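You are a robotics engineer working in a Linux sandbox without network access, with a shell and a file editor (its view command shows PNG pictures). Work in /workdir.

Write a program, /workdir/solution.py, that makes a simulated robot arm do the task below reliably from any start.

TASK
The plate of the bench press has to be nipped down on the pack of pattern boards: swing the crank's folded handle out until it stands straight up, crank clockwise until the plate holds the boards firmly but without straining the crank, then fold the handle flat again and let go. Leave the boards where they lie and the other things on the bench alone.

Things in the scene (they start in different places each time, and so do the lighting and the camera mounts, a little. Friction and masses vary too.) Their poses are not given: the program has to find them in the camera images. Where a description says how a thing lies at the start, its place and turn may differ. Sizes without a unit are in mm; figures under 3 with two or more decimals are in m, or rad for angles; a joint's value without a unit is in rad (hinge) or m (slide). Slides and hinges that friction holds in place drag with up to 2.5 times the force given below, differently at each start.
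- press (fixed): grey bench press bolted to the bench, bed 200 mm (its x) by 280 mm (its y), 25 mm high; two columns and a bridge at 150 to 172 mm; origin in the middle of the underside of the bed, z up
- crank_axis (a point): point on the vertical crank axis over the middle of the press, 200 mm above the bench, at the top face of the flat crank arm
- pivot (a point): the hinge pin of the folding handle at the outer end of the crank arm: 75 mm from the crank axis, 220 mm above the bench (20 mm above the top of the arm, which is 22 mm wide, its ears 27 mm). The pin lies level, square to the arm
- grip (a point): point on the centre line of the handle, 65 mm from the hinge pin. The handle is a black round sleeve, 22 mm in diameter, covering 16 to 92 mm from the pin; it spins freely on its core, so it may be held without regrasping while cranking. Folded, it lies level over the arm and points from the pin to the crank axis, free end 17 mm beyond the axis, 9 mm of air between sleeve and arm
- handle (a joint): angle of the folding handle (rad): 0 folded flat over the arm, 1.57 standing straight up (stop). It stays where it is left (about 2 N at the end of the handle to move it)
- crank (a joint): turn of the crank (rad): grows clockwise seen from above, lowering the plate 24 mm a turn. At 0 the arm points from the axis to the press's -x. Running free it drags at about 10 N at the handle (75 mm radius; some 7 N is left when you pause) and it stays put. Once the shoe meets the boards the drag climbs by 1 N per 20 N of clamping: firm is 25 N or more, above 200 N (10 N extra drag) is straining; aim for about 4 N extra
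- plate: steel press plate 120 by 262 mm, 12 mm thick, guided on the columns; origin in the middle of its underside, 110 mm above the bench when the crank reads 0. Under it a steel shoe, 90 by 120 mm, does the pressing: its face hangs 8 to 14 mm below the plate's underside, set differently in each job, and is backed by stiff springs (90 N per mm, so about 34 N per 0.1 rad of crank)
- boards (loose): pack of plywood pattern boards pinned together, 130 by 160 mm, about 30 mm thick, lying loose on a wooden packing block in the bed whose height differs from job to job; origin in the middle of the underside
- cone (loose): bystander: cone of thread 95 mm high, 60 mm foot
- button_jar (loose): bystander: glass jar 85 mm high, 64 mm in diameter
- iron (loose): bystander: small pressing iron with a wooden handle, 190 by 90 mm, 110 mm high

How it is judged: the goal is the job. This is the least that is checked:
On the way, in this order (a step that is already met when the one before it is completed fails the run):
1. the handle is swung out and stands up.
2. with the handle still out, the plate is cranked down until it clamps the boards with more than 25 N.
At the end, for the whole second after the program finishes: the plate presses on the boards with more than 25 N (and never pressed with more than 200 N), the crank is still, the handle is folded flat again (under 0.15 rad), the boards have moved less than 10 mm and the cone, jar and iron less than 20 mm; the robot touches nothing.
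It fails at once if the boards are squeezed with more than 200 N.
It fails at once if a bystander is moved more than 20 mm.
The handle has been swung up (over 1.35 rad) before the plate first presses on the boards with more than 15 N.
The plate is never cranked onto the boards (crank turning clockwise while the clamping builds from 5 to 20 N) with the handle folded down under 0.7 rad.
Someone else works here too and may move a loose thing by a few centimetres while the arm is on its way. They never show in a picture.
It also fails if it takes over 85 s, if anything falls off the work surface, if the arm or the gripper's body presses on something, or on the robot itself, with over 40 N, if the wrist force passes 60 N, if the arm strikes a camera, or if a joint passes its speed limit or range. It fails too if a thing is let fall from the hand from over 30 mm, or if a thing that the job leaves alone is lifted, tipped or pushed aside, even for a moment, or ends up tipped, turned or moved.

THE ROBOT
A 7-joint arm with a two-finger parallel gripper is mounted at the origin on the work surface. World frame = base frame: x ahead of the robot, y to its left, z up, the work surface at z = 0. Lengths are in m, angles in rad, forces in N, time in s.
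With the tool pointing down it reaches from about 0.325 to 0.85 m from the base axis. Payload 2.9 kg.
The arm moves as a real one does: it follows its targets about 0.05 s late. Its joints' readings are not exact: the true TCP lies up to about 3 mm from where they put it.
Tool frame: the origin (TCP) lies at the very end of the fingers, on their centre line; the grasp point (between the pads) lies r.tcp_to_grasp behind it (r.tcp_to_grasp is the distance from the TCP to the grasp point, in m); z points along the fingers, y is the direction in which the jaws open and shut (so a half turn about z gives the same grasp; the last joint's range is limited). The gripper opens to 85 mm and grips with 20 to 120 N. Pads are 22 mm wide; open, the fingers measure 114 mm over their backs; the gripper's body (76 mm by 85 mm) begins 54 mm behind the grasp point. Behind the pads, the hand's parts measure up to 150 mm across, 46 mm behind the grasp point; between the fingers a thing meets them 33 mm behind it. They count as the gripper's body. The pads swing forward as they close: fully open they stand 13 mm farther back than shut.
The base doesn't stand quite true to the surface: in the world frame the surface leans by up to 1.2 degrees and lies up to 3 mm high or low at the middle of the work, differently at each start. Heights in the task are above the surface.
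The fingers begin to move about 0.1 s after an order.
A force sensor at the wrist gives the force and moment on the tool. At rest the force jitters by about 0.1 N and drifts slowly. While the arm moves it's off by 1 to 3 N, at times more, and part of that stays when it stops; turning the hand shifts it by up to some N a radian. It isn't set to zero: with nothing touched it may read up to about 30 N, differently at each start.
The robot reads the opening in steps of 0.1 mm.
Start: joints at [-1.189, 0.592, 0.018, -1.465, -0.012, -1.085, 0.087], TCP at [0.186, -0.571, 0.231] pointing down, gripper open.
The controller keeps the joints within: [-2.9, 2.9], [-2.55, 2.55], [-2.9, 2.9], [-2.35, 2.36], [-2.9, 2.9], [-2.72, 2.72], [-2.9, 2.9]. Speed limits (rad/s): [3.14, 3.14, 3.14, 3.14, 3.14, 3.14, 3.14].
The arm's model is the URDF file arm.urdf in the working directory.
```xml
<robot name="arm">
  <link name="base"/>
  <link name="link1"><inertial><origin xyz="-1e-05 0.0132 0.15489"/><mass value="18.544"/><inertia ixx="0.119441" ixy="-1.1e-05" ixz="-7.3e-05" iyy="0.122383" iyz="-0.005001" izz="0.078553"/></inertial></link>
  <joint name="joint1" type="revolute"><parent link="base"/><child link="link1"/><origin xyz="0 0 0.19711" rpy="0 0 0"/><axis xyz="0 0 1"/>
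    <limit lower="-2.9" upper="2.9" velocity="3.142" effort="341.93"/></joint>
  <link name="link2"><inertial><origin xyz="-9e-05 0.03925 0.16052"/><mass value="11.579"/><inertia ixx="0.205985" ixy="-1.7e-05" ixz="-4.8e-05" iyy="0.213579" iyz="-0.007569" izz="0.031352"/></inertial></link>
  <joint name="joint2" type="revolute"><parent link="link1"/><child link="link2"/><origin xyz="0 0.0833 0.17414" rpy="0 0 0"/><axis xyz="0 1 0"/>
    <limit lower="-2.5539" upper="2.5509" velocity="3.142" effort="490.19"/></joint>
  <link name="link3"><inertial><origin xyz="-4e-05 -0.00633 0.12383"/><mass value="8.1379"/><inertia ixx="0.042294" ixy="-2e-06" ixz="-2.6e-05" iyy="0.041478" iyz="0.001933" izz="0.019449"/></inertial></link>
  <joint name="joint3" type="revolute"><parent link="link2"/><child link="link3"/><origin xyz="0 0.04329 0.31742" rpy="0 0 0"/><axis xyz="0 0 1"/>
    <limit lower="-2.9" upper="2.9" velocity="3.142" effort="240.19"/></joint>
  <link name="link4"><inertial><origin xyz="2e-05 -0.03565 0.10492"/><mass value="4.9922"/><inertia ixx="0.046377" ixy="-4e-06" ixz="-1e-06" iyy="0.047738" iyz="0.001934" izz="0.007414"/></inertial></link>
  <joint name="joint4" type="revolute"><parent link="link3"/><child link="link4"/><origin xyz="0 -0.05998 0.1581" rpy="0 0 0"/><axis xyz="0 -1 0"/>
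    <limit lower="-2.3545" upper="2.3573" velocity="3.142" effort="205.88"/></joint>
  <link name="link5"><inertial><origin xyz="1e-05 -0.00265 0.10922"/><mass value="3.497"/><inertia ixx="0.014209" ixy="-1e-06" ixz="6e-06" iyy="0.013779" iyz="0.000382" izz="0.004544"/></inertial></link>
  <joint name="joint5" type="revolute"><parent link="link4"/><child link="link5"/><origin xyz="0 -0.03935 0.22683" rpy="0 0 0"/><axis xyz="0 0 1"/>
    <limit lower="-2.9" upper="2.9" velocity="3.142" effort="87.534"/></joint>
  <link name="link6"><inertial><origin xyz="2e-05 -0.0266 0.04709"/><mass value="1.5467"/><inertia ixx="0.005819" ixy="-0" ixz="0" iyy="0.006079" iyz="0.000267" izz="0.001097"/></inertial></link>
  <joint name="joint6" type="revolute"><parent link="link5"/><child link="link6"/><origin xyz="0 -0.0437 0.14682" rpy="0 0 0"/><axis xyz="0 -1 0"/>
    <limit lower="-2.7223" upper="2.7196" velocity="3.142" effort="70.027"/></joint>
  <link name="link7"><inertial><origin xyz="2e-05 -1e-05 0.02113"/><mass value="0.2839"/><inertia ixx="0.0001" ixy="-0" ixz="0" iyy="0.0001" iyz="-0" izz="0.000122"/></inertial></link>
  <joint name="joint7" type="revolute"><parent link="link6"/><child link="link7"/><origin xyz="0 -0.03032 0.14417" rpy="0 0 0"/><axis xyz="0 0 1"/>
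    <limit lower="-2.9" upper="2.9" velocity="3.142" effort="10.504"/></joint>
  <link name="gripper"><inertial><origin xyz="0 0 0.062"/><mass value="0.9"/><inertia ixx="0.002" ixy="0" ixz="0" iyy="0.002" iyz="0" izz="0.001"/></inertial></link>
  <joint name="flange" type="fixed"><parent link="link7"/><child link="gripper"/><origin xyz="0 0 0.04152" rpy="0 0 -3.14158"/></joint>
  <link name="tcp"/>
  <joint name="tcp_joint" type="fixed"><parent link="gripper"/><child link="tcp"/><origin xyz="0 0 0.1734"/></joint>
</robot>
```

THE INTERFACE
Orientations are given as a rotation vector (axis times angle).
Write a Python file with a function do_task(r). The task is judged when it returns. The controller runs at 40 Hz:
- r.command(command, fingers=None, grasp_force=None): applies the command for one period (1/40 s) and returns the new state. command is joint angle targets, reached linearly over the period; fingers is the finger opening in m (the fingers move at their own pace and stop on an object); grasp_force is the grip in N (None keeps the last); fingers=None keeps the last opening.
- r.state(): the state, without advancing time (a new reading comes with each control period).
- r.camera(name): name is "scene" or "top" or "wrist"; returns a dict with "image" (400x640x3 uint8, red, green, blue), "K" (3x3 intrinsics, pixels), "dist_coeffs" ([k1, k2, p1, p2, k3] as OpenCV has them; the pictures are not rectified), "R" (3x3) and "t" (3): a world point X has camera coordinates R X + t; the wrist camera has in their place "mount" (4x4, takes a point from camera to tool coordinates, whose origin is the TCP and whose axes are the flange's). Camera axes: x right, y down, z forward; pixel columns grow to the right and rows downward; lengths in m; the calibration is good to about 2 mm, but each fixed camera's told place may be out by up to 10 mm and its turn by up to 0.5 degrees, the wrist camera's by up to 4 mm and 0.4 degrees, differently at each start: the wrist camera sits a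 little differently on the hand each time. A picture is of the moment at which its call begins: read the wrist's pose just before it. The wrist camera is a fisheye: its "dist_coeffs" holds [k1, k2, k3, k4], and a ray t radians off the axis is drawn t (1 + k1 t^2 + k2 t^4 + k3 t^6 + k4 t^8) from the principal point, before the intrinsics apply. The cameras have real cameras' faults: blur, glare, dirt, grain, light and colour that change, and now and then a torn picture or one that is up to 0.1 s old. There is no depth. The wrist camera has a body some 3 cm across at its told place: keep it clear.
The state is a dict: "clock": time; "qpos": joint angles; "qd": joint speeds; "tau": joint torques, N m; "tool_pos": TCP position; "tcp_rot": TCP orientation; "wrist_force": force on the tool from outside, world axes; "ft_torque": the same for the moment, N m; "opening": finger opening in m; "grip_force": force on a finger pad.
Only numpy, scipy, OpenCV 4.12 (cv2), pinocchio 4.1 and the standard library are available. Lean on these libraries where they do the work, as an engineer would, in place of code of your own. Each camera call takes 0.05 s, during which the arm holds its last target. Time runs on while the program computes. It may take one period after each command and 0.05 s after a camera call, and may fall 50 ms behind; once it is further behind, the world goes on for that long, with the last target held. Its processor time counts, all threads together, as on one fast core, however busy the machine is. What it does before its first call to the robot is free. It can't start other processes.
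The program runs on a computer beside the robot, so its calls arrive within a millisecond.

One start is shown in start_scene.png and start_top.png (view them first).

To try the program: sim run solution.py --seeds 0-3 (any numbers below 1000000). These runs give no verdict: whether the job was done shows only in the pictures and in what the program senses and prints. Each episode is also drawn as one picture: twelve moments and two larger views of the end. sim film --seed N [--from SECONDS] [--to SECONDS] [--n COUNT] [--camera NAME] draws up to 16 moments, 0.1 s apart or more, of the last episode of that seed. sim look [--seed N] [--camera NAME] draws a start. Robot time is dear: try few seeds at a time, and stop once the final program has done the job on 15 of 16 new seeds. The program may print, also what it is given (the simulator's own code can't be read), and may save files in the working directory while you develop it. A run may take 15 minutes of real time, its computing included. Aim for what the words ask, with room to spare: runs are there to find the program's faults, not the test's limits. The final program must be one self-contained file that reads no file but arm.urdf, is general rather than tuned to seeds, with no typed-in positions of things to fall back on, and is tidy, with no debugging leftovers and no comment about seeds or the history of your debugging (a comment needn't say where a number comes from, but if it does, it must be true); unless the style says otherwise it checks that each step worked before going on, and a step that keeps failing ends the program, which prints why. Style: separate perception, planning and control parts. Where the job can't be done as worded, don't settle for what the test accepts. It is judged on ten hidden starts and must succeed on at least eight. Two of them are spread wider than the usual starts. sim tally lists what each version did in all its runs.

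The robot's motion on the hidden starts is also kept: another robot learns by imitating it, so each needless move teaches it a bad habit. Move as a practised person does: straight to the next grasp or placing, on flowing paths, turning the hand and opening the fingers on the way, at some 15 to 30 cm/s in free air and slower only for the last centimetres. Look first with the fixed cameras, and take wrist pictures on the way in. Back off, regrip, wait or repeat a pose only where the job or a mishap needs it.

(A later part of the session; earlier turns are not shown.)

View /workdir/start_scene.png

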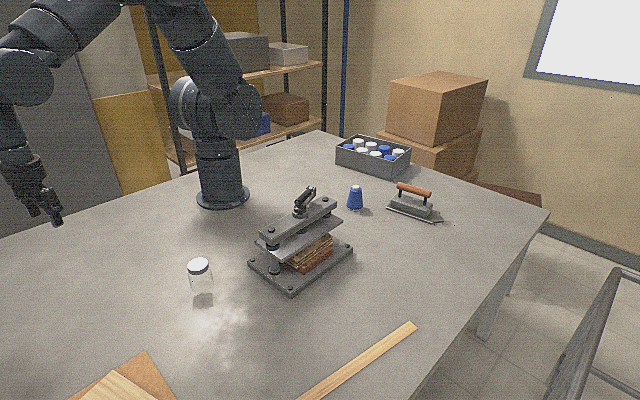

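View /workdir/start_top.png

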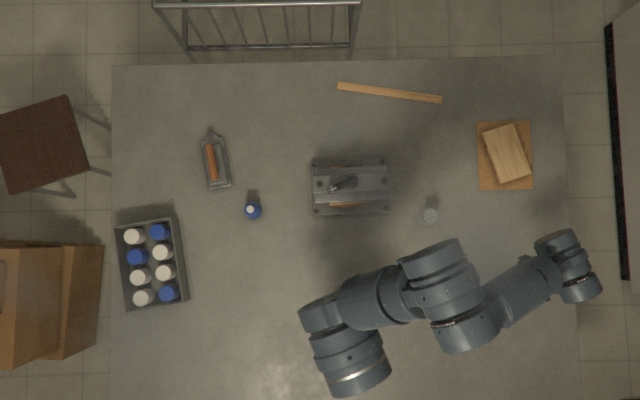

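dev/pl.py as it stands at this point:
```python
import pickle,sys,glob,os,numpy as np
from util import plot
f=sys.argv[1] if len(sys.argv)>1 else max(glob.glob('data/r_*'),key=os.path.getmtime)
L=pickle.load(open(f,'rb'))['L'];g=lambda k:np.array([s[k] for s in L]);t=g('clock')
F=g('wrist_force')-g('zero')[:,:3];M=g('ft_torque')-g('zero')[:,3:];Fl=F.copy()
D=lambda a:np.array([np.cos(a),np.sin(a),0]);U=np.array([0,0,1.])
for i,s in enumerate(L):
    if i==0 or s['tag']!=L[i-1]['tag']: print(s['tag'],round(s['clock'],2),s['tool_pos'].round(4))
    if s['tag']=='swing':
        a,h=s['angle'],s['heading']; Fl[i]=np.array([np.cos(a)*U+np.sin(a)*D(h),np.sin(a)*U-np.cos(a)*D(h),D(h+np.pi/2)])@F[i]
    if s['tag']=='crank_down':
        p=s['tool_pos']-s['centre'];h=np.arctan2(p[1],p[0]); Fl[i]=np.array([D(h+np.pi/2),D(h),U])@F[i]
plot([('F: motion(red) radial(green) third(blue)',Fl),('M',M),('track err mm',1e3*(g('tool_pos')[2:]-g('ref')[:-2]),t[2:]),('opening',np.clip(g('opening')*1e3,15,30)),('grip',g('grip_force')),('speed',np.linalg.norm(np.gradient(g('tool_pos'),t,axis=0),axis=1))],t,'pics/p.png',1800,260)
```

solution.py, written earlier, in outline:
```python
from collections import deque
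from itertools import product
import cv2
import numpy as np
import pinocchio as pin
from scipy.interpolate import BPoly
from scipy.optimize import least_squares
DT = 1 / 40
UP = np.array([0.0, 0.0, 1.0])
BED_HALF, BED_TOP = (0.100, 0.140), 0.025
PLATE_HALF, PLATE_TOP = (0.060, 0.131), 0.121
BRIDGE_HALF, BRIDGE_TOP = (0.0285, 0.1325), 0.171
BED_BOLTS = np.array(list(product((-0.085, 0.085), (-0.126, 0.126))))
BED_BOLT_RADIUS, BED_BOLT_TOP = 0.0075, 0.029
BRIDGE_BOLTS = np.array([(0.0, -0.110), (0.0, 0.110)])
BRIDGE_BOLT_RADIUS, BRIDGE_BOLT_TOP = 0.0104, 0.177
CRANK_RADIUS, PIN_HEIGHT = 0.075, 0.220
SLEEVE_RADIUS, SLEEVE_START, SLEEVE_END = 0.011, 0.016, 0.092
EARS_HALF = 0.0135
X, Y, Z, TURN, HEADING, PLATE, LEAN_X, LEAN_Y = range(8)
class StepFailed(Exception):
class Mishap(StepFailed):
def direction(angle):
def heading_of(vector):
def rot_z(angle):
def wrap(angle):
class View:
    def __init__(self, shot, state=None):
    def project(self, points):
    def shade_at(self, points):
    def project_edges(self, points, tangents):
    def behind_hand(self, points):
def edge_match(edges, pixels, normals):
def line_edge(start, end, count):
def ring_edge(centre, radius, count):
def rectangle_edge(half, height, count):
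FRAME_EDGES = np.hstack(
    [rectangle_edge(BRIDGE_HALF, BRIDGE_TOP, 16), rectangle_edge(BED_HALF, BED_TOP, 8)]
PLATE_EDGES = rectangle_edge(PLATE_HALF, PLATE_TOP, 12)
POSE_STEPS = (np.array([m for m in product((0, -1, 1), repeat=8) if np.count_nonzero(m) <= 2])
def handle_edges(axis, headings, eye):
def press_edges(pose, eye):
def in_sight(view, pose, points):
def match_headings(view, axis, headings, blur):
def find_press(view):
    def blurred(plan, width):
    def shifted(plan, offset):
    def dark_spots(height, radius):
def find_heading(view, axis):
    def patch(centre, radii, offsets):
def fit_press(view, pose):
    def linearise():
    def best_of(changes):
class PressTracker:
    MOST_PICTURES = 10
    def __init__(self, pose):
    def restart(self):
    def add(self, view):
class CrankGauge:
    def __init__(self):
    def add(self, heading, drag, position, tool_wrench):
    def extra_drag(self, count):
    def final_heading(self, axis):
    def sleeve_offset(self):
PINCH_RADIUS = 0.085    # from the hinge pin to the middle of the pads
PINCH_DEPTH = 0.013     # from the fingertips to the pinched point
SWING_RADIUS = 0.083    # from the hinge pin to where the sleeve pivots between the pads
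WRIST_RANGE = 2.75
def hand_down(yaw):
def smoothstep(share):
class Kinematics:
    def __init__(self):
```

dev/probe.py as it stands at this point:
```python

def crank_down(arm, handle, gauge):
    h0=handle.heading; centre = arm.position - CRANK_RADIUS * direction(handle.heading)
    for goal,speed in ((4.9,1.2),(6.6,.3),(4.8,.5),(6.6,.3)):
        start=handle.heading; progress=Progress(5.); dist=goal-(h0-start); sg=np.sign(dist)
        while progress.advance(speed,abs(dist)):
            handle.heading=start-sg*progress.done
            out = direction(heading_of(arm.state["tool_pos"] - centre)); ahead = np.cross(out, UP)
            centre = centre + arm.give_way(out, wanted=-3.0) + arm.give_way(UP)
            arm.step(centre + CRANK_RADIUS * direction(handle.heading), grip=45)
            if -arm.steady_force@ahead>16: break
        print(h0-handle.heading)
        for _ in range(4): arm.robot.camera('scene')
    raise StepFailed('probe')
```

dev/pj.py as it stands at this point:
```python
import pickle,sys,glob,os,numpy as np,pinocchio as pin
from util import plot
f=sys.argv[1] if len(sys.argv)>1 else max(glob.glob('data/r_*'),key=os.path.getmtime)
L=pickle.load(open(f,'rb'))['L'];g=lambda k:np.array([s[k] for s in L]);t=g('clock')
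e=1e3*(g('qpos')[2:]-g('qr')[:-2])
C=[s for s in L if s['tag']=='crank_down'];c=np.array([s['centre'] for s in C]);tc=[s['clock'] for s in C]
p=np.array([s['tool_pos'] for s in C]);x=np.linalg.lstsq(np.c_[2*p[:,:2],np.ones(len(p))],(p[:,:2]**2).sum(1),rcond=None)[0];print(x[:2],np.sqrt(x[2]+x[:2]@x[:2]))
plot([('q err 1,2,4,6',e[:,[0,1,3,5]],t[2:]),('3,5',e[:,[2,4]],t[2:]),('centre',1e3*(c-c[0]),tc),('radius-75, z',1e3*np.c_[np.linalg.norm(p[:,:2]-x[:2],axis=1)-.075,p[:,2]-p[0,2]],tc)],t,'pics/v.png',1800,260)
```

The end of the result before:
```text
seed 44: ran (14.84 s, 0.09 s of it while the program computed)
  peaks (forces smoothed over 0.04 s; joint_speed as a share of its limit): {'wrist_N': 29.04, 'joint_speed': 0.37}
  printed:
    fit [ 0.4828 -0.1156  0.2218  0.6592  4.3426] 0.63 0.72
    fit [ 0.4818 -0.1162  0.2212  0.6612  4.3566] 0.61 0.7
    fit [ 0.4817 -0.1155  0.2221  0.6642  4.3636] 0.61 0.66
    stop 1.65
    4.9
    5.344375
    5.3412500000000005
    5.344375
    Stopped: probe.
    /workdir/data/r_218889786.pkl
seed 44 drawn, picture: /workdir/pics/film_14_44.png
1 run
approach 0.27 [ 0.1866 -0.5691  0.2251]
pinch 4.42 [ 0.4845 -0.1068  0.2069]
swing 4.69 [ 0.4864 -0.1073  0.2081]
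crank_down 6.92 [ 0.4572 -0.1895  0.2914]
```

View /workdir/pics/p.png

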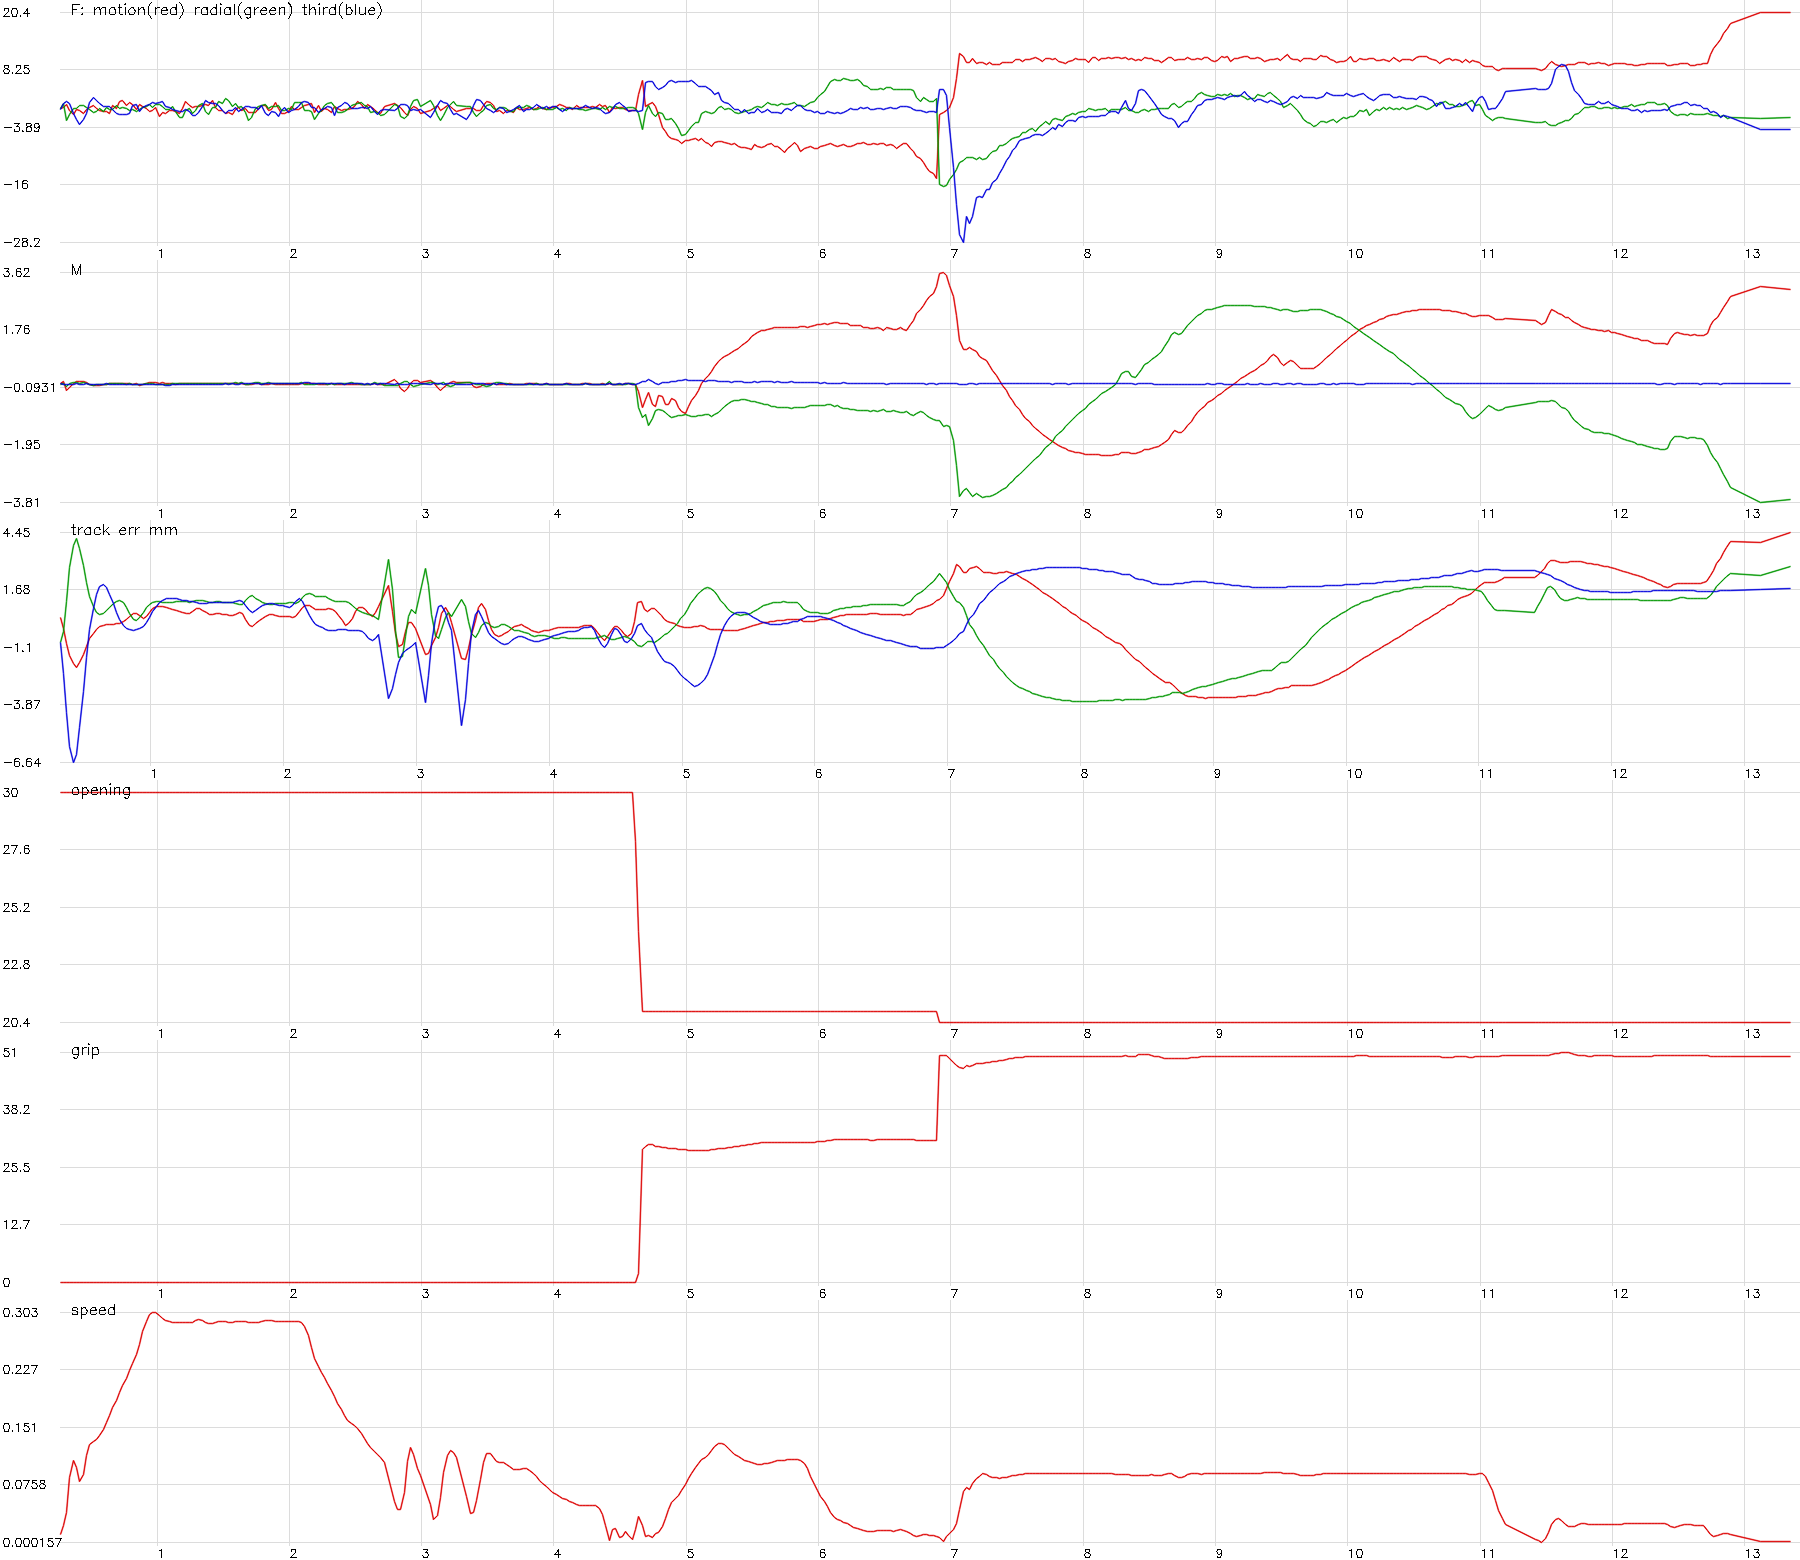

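```bash
cd /workdir; python3 - <<'E'
s=open('dev/probe.py').read()
s=s.replace("if -arm.steady_force@ahead>16","if sg>0 and -arm.steady_force@ahead>14 or sg<0 and arm.steady_force@ahead>22").replace("(4.8,.5),(6.6,.3)","(4.8,.6),(6.6,.4)").replace("        for _ in range(4): arm.robot.camera('scene')\n","")
s=s.replace("    raise StepFailed('probe')","""    withdraw(arm,.05)
    d=direction(np.float64(.66)); y1=.66-np.pi/2; goal=centre+.23*d-.03*direction(np.float64(y1)); goal[2]=.33
    p0,y0=arm.position,arm.yaw; hd=hand_down
    for i in range(80):
        u=smoothstep(i/79); globals()['hand_down']=lambda y:pin.exp3(.45*u*np.cross(UP,d))@hd(y)
        arm.step(p0+u*(goal-p0),y0+u*(y1-y0))
    arm.glide(goal-.29*UP,.25)
    for _ in range(8): arm.step()
    arm.wrist_view(); arm.wrist_view()
    raise StepFailed('probe')""")
open('dev/probe.py','w').write(s)
E
cat solution.py dev/probe.py dev/wrap.py > dev/probed.py; sim run dev/probed.py --seeds 44; python3 dev/pl.py; python3 - <<'E'
import pickle,glob,cv2,numpy as np
d=pickle.load(open(sorted(glob.glob('data/r_*'))[-1],'rb'))
im=np.mean([v[2]['image'][...,::-1] for v in d['V'][-2:]],0)
cv2.imwrite('pics/v.png',cv2.resize((255*(im/255)**.55).astype('u1'),None,fx=3,fy=3,interpolation=cv2.INTER_CUBIC))
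E
```

View /workdir/pics/p.png

View /workdir/pics/v.png

```text
seed 44: ran (20.99 s, 0.09 s of it while the program computed)
  peaks (forces smoothed over 0.04 s; joint_speed as a share of its limit): {'wrist_N': 29.04, 'joint_speed': 0.62}
  printed:
    fit [ 0.4828 -0.1156  0.2218  0.6592  4.3426] 0.63 0.72
    fit [ 0.4818 -0.1162  0.2212  0.6612  4.3566] 0.61 0.7
    fit [ 0.4817 -0.1155  0.2221  0.6642  4.3636] 0.61 0.66
    stop 1.65
    4.9
    5.329375000000001
    4.8
    5.33875
    Stopped: probe.
    /workdir/data/r_218931300.pkl
seed 44 drawn, picture: /workdir/pics/film_15_44.png
1 run
approach 0.27 [ 0.1866 -0.5691  0.2251]
pinch 4.42 [ 0.4845 -0.1068  0.2069]
swing 4.69 [ 0.4864 -0.1073  0.2081]
crank_down 6.92 [ 0.4572 -0.1895  0.2914]
release 15.04 [ 0.5325 -0.1743  0.2921]
glide 15.27 [ 0.53   -0.1758  0.2918]
crank_down 15.84 [ 0.5298 -0.1762  0.3423]
glide 17.84 [0.65   0.0501 0.3263]
crank_down 19.42 [0.6486 0.0498 0.0386]
```

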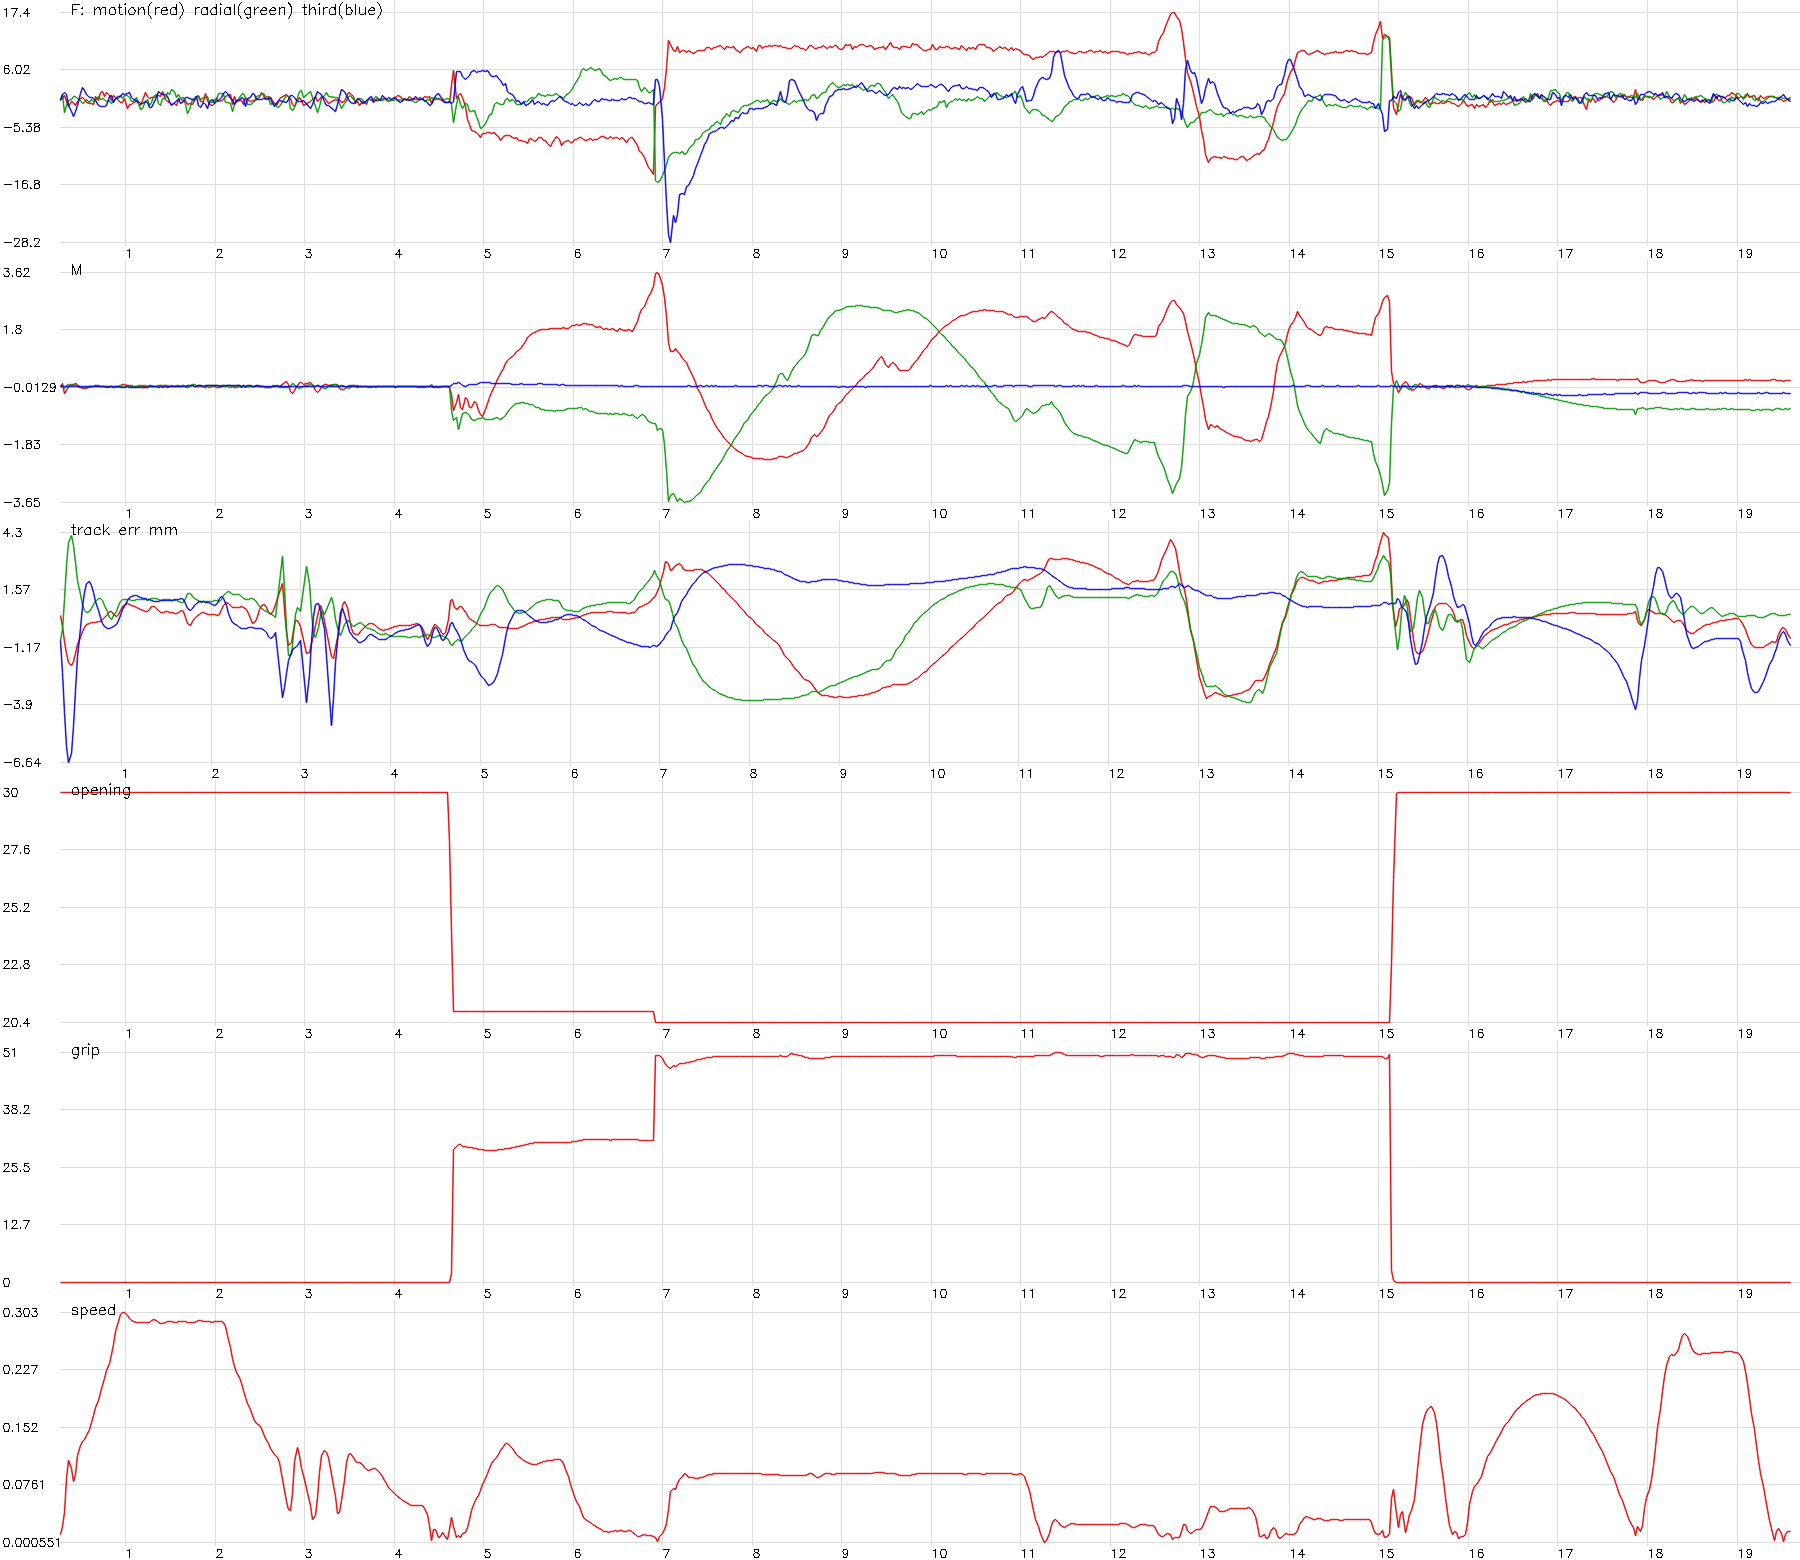

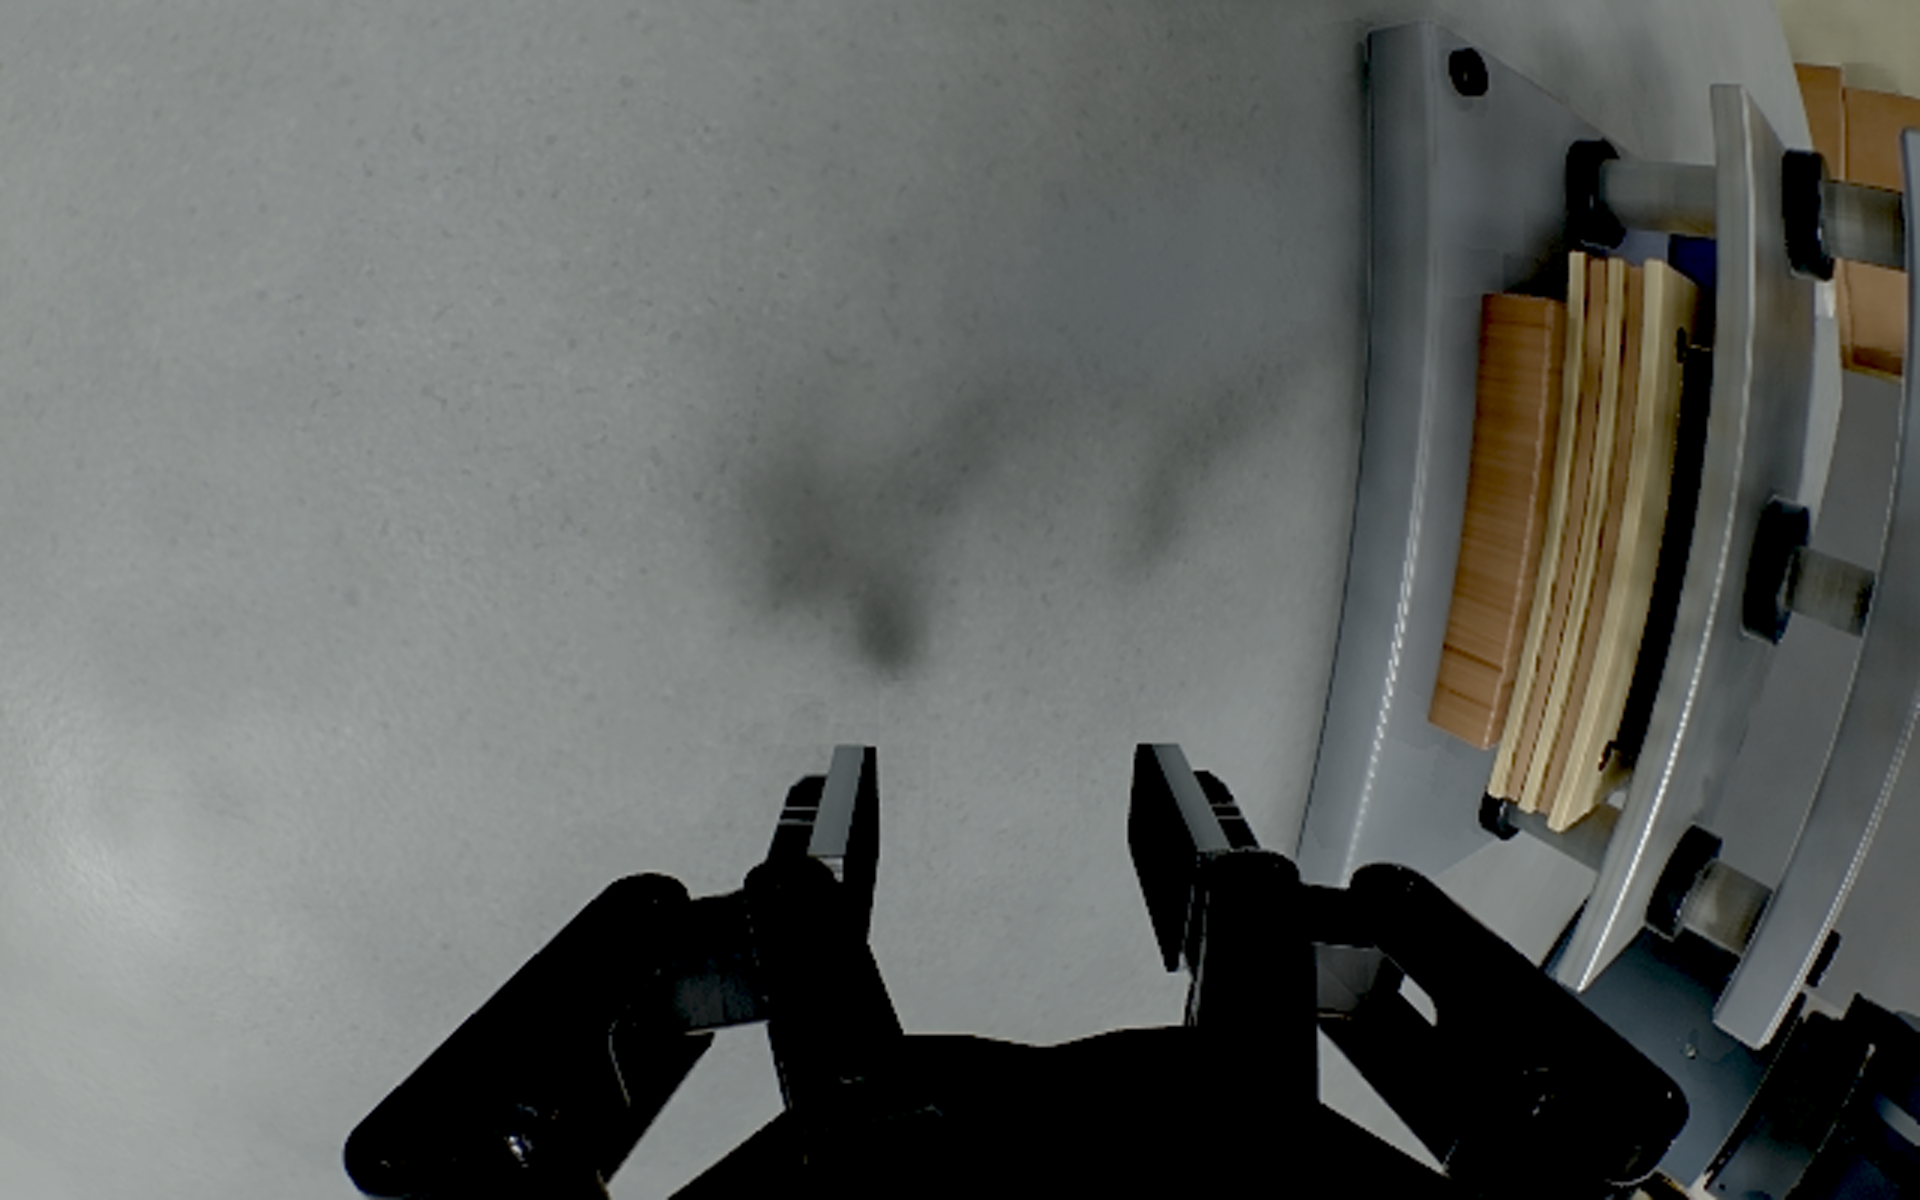

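```bash
cd /workdir; cat > dev/t4.py <<'E'
import sys; sys.path.insert(0,'.')
from solution import *
import pickle,glob
d=pickle.load(open('data/r_218931300.pkl','rb'))
n,s,c=d['V'][-1]; v=View(c,s); im=np.mean([x[2]['image'][...,::-1] for x in d['V'][-2:]],0).astype('f4')
u,w=np.meshgrid(np.arange(1800),np.arange(700)); out=[]
for x in (.045,.060):
    P=np.stack([0*u+x,(u-900)*.000125,.115-w*.000125],-1)@rot_z(.662).T+[.4825,-.1165,.001]
    o=cv2.remap(im,v.project(P).astype('f4'),None,cv2.INTER_CUBIC); o=(255*np.clip(o/120,0,1)**.45).astype('u1')
    for z in range(30,115,10): y=int((115-z)*8); cv2.line(o,(0,y),(40,y),(0,255,0)); cv2.line(o,(890,y),(910,y),(0,255,0)); cv2.putText(o,str(z),(42,y+4),0,.5,(0,255,0))
    out.append(o)
cv2.imwrite('pics/v.png',np.vstack(out))
E
python3 dev/t4.py; sim film --seed 44 --from 19.6 --to 19.8 --n 1 --camera wrist
```

View /workdir/pics/v.png

View /workdir/pics/part_2_44.png

```text
picture: /workdir/pics/part_2_44.png
```

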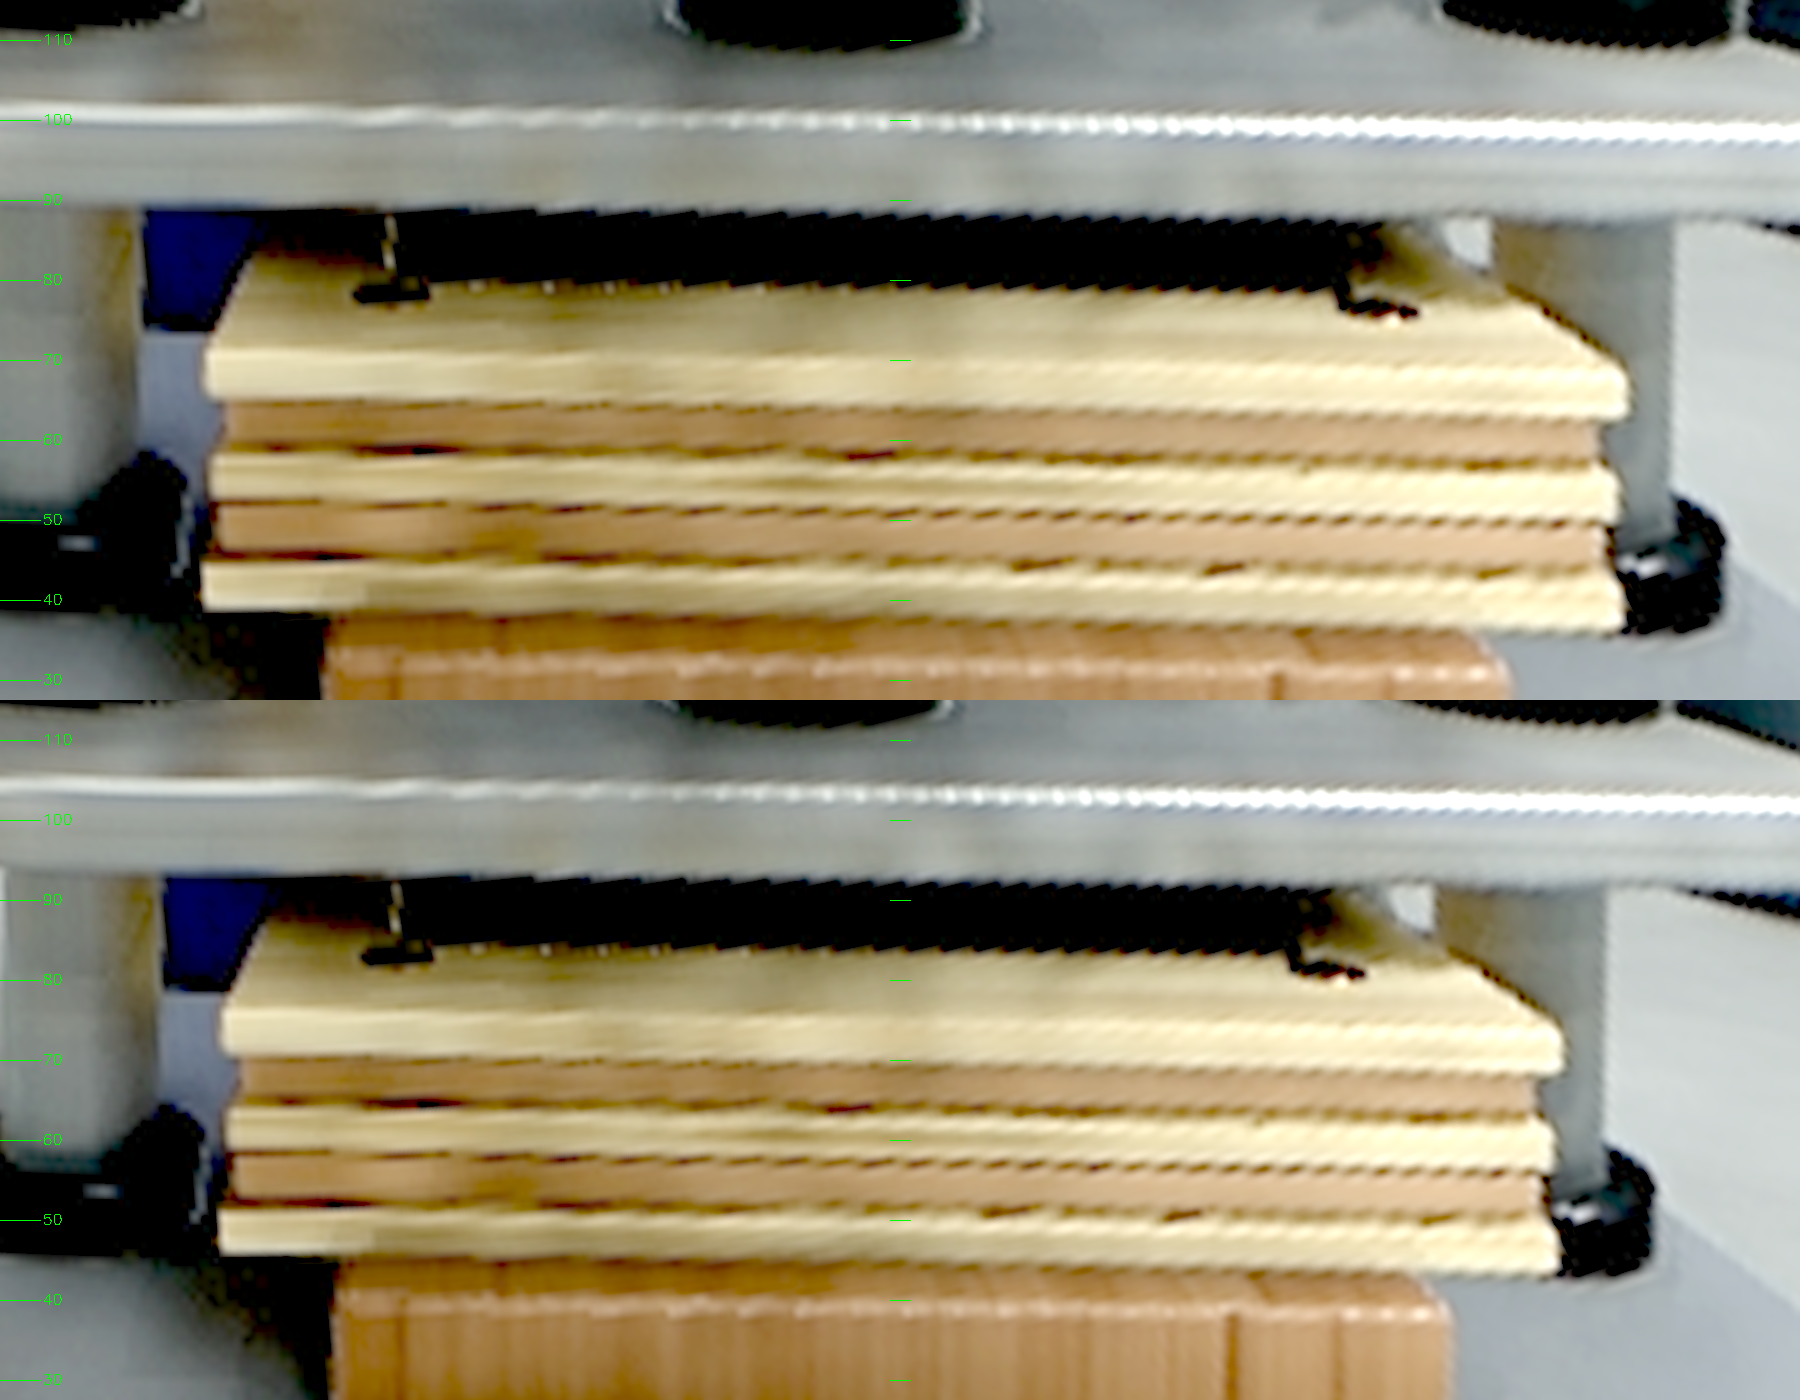

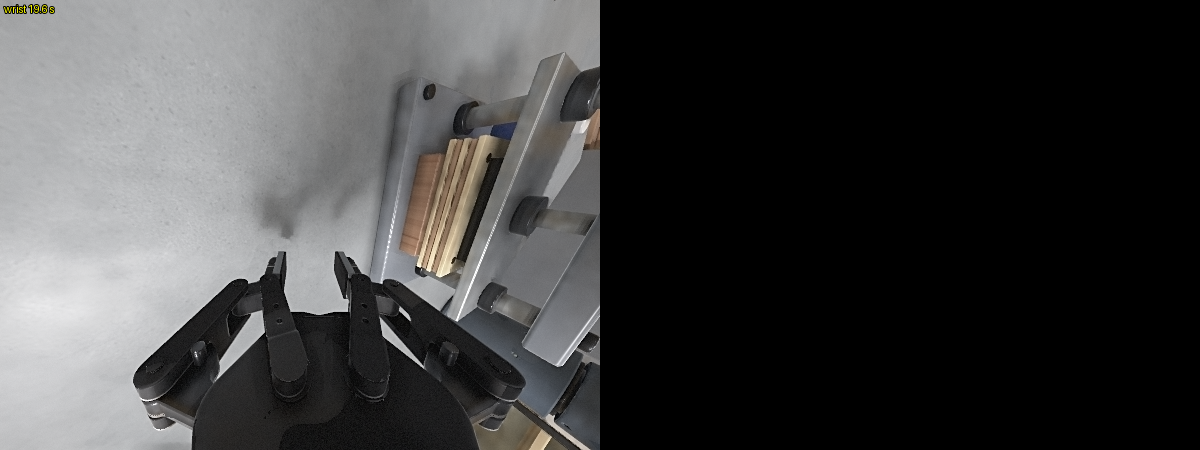

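```bash
cd /workdir; cat > dev/ident2.py <<'E'
import pickle,glob,numpy as np,pinocchio as pin
np.set_printoptions(precision=3,suppress=True,linewidth=160)
M=pin.buildModelFromUrdf('arm.urdf');D=M.createData();F=M.getFrameId('tcp');A=[]
for f in sorted(glob.glob('data/r_*'))[:9]:
  L=pickle.load(open(f,'rb'))['L'];g=lambda k:np.array([s[k] for s in L]);q,qd=g('qpos'),g('qd')
  G=np.array([pin.computeGeneralizedGravity(M,D,x).copy() for x in q])
  ext=np.array([pin.computeFrameJacobian(M,D,x,F,pin.LOCAL_WORLD_ALIGNED)[:3].T@w for x,w in zip(q,g('wrist_force')-g('zero')[:,:3])])
  m=(g('tag')=='crank_down')|(g('tag')=='swing')
  A.append([x[m] for x in (qd,np.gradient(qd,axis=0)*40,G,g('tau')-G+ext)])
  o=[]
  for j in (0,1,3,5):
    v,a,_,t=[x[:,j] for x in A[-1]];k=(abs(v)>.015)&(abs(a)<.8);o+=list(np.linalg.lstsq(np.c_[np.sign(v),v,v*0+1][k],t[k],rcond=None)[0])
  print(round(G[m,1].mean()),round(G[m,3].mean()),np.round(o,1))
V,Ac,G,T=[np.vstack(x) for x in zip(*A)]
for j in (0,1,3,5):
  v=V[:,j];k=(abs(v)>.01)&(abs(Ac[:,j])<.8);s=np.sign(v)
  X=np.c_[s,s*abs(G[:,j]),v,s*np.exp(-abs(v)/.02),Ac[:,j],1+0*v][k];x=np.linalg.lstsq(X,T[k,j],rcond=None)[0];print(j+1,x,np.std(X@x-T[k,j]))
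E
python3 dev/ident2.py; python3 dev/pj.py data/r_218727456.pkl
```

View /workdir/pics/v.png

```text
-76 24 [22.3 27.5 -0.1 44.  31.  -2.  15.7 17.2 -0.4  6.3  9.1 -0.2]
-103 26 [22.6 29.1 -0.4 44.1 41.7 -0.7 16.2 15.3  0.   6.9  3.2  0.1]
-57 23 [23.1 25.4 -0.8 38.4 51.8 -1.7 14.5 22.6  0.3  6.7  4.4  0.1]
-63 23 [22.9 25.5 -0.7 41.6 38.9 -0.7 16.  15.3 -0.2  6.9  4.7 -0.1]
-68 24 [22.2 27.1 -1.  44.9 23.7  0.2 16.3 14.9  0.1  7.   4.3 -0. ]
-61 23 [23.2 21.4  1.1 41.6 36.4 -0.5 16.1 14.5 -0.1  6.8  3.2 -0.4]
-86 25 [22.8 25.7  0.6 44.  33.4 -0.6 16.4 13.9  0.2  6.9  3.1 -0. ]
-100 26 [23.1 24.1 -1.3 42.8 50.8 -1.  16.1 15.8  0.4  6.9  3.3  0. ]
-98 26 [22.4 28.1  1.6 45.1 37.8 -0.7 16.3 15.5 -0.   6.8  4.3  0.1]
1 [23.614 -0.    19.487 -4.726 10.304 -0.03 ] 2.2775544460907717
2 [39.728  0.065 26.759 -9.369 28.126 -0.409] 5.887612252166639
4 [14.896  0.067 13.288 -2.787  4.529  0.101] 1.6975926296729553
6 [ 7.255 -0.837  1.619 -2.404  0.68  -0.044] 0.9536971674528569
[ 0.48329616 -0.11698915] 0.07524143482768512
```

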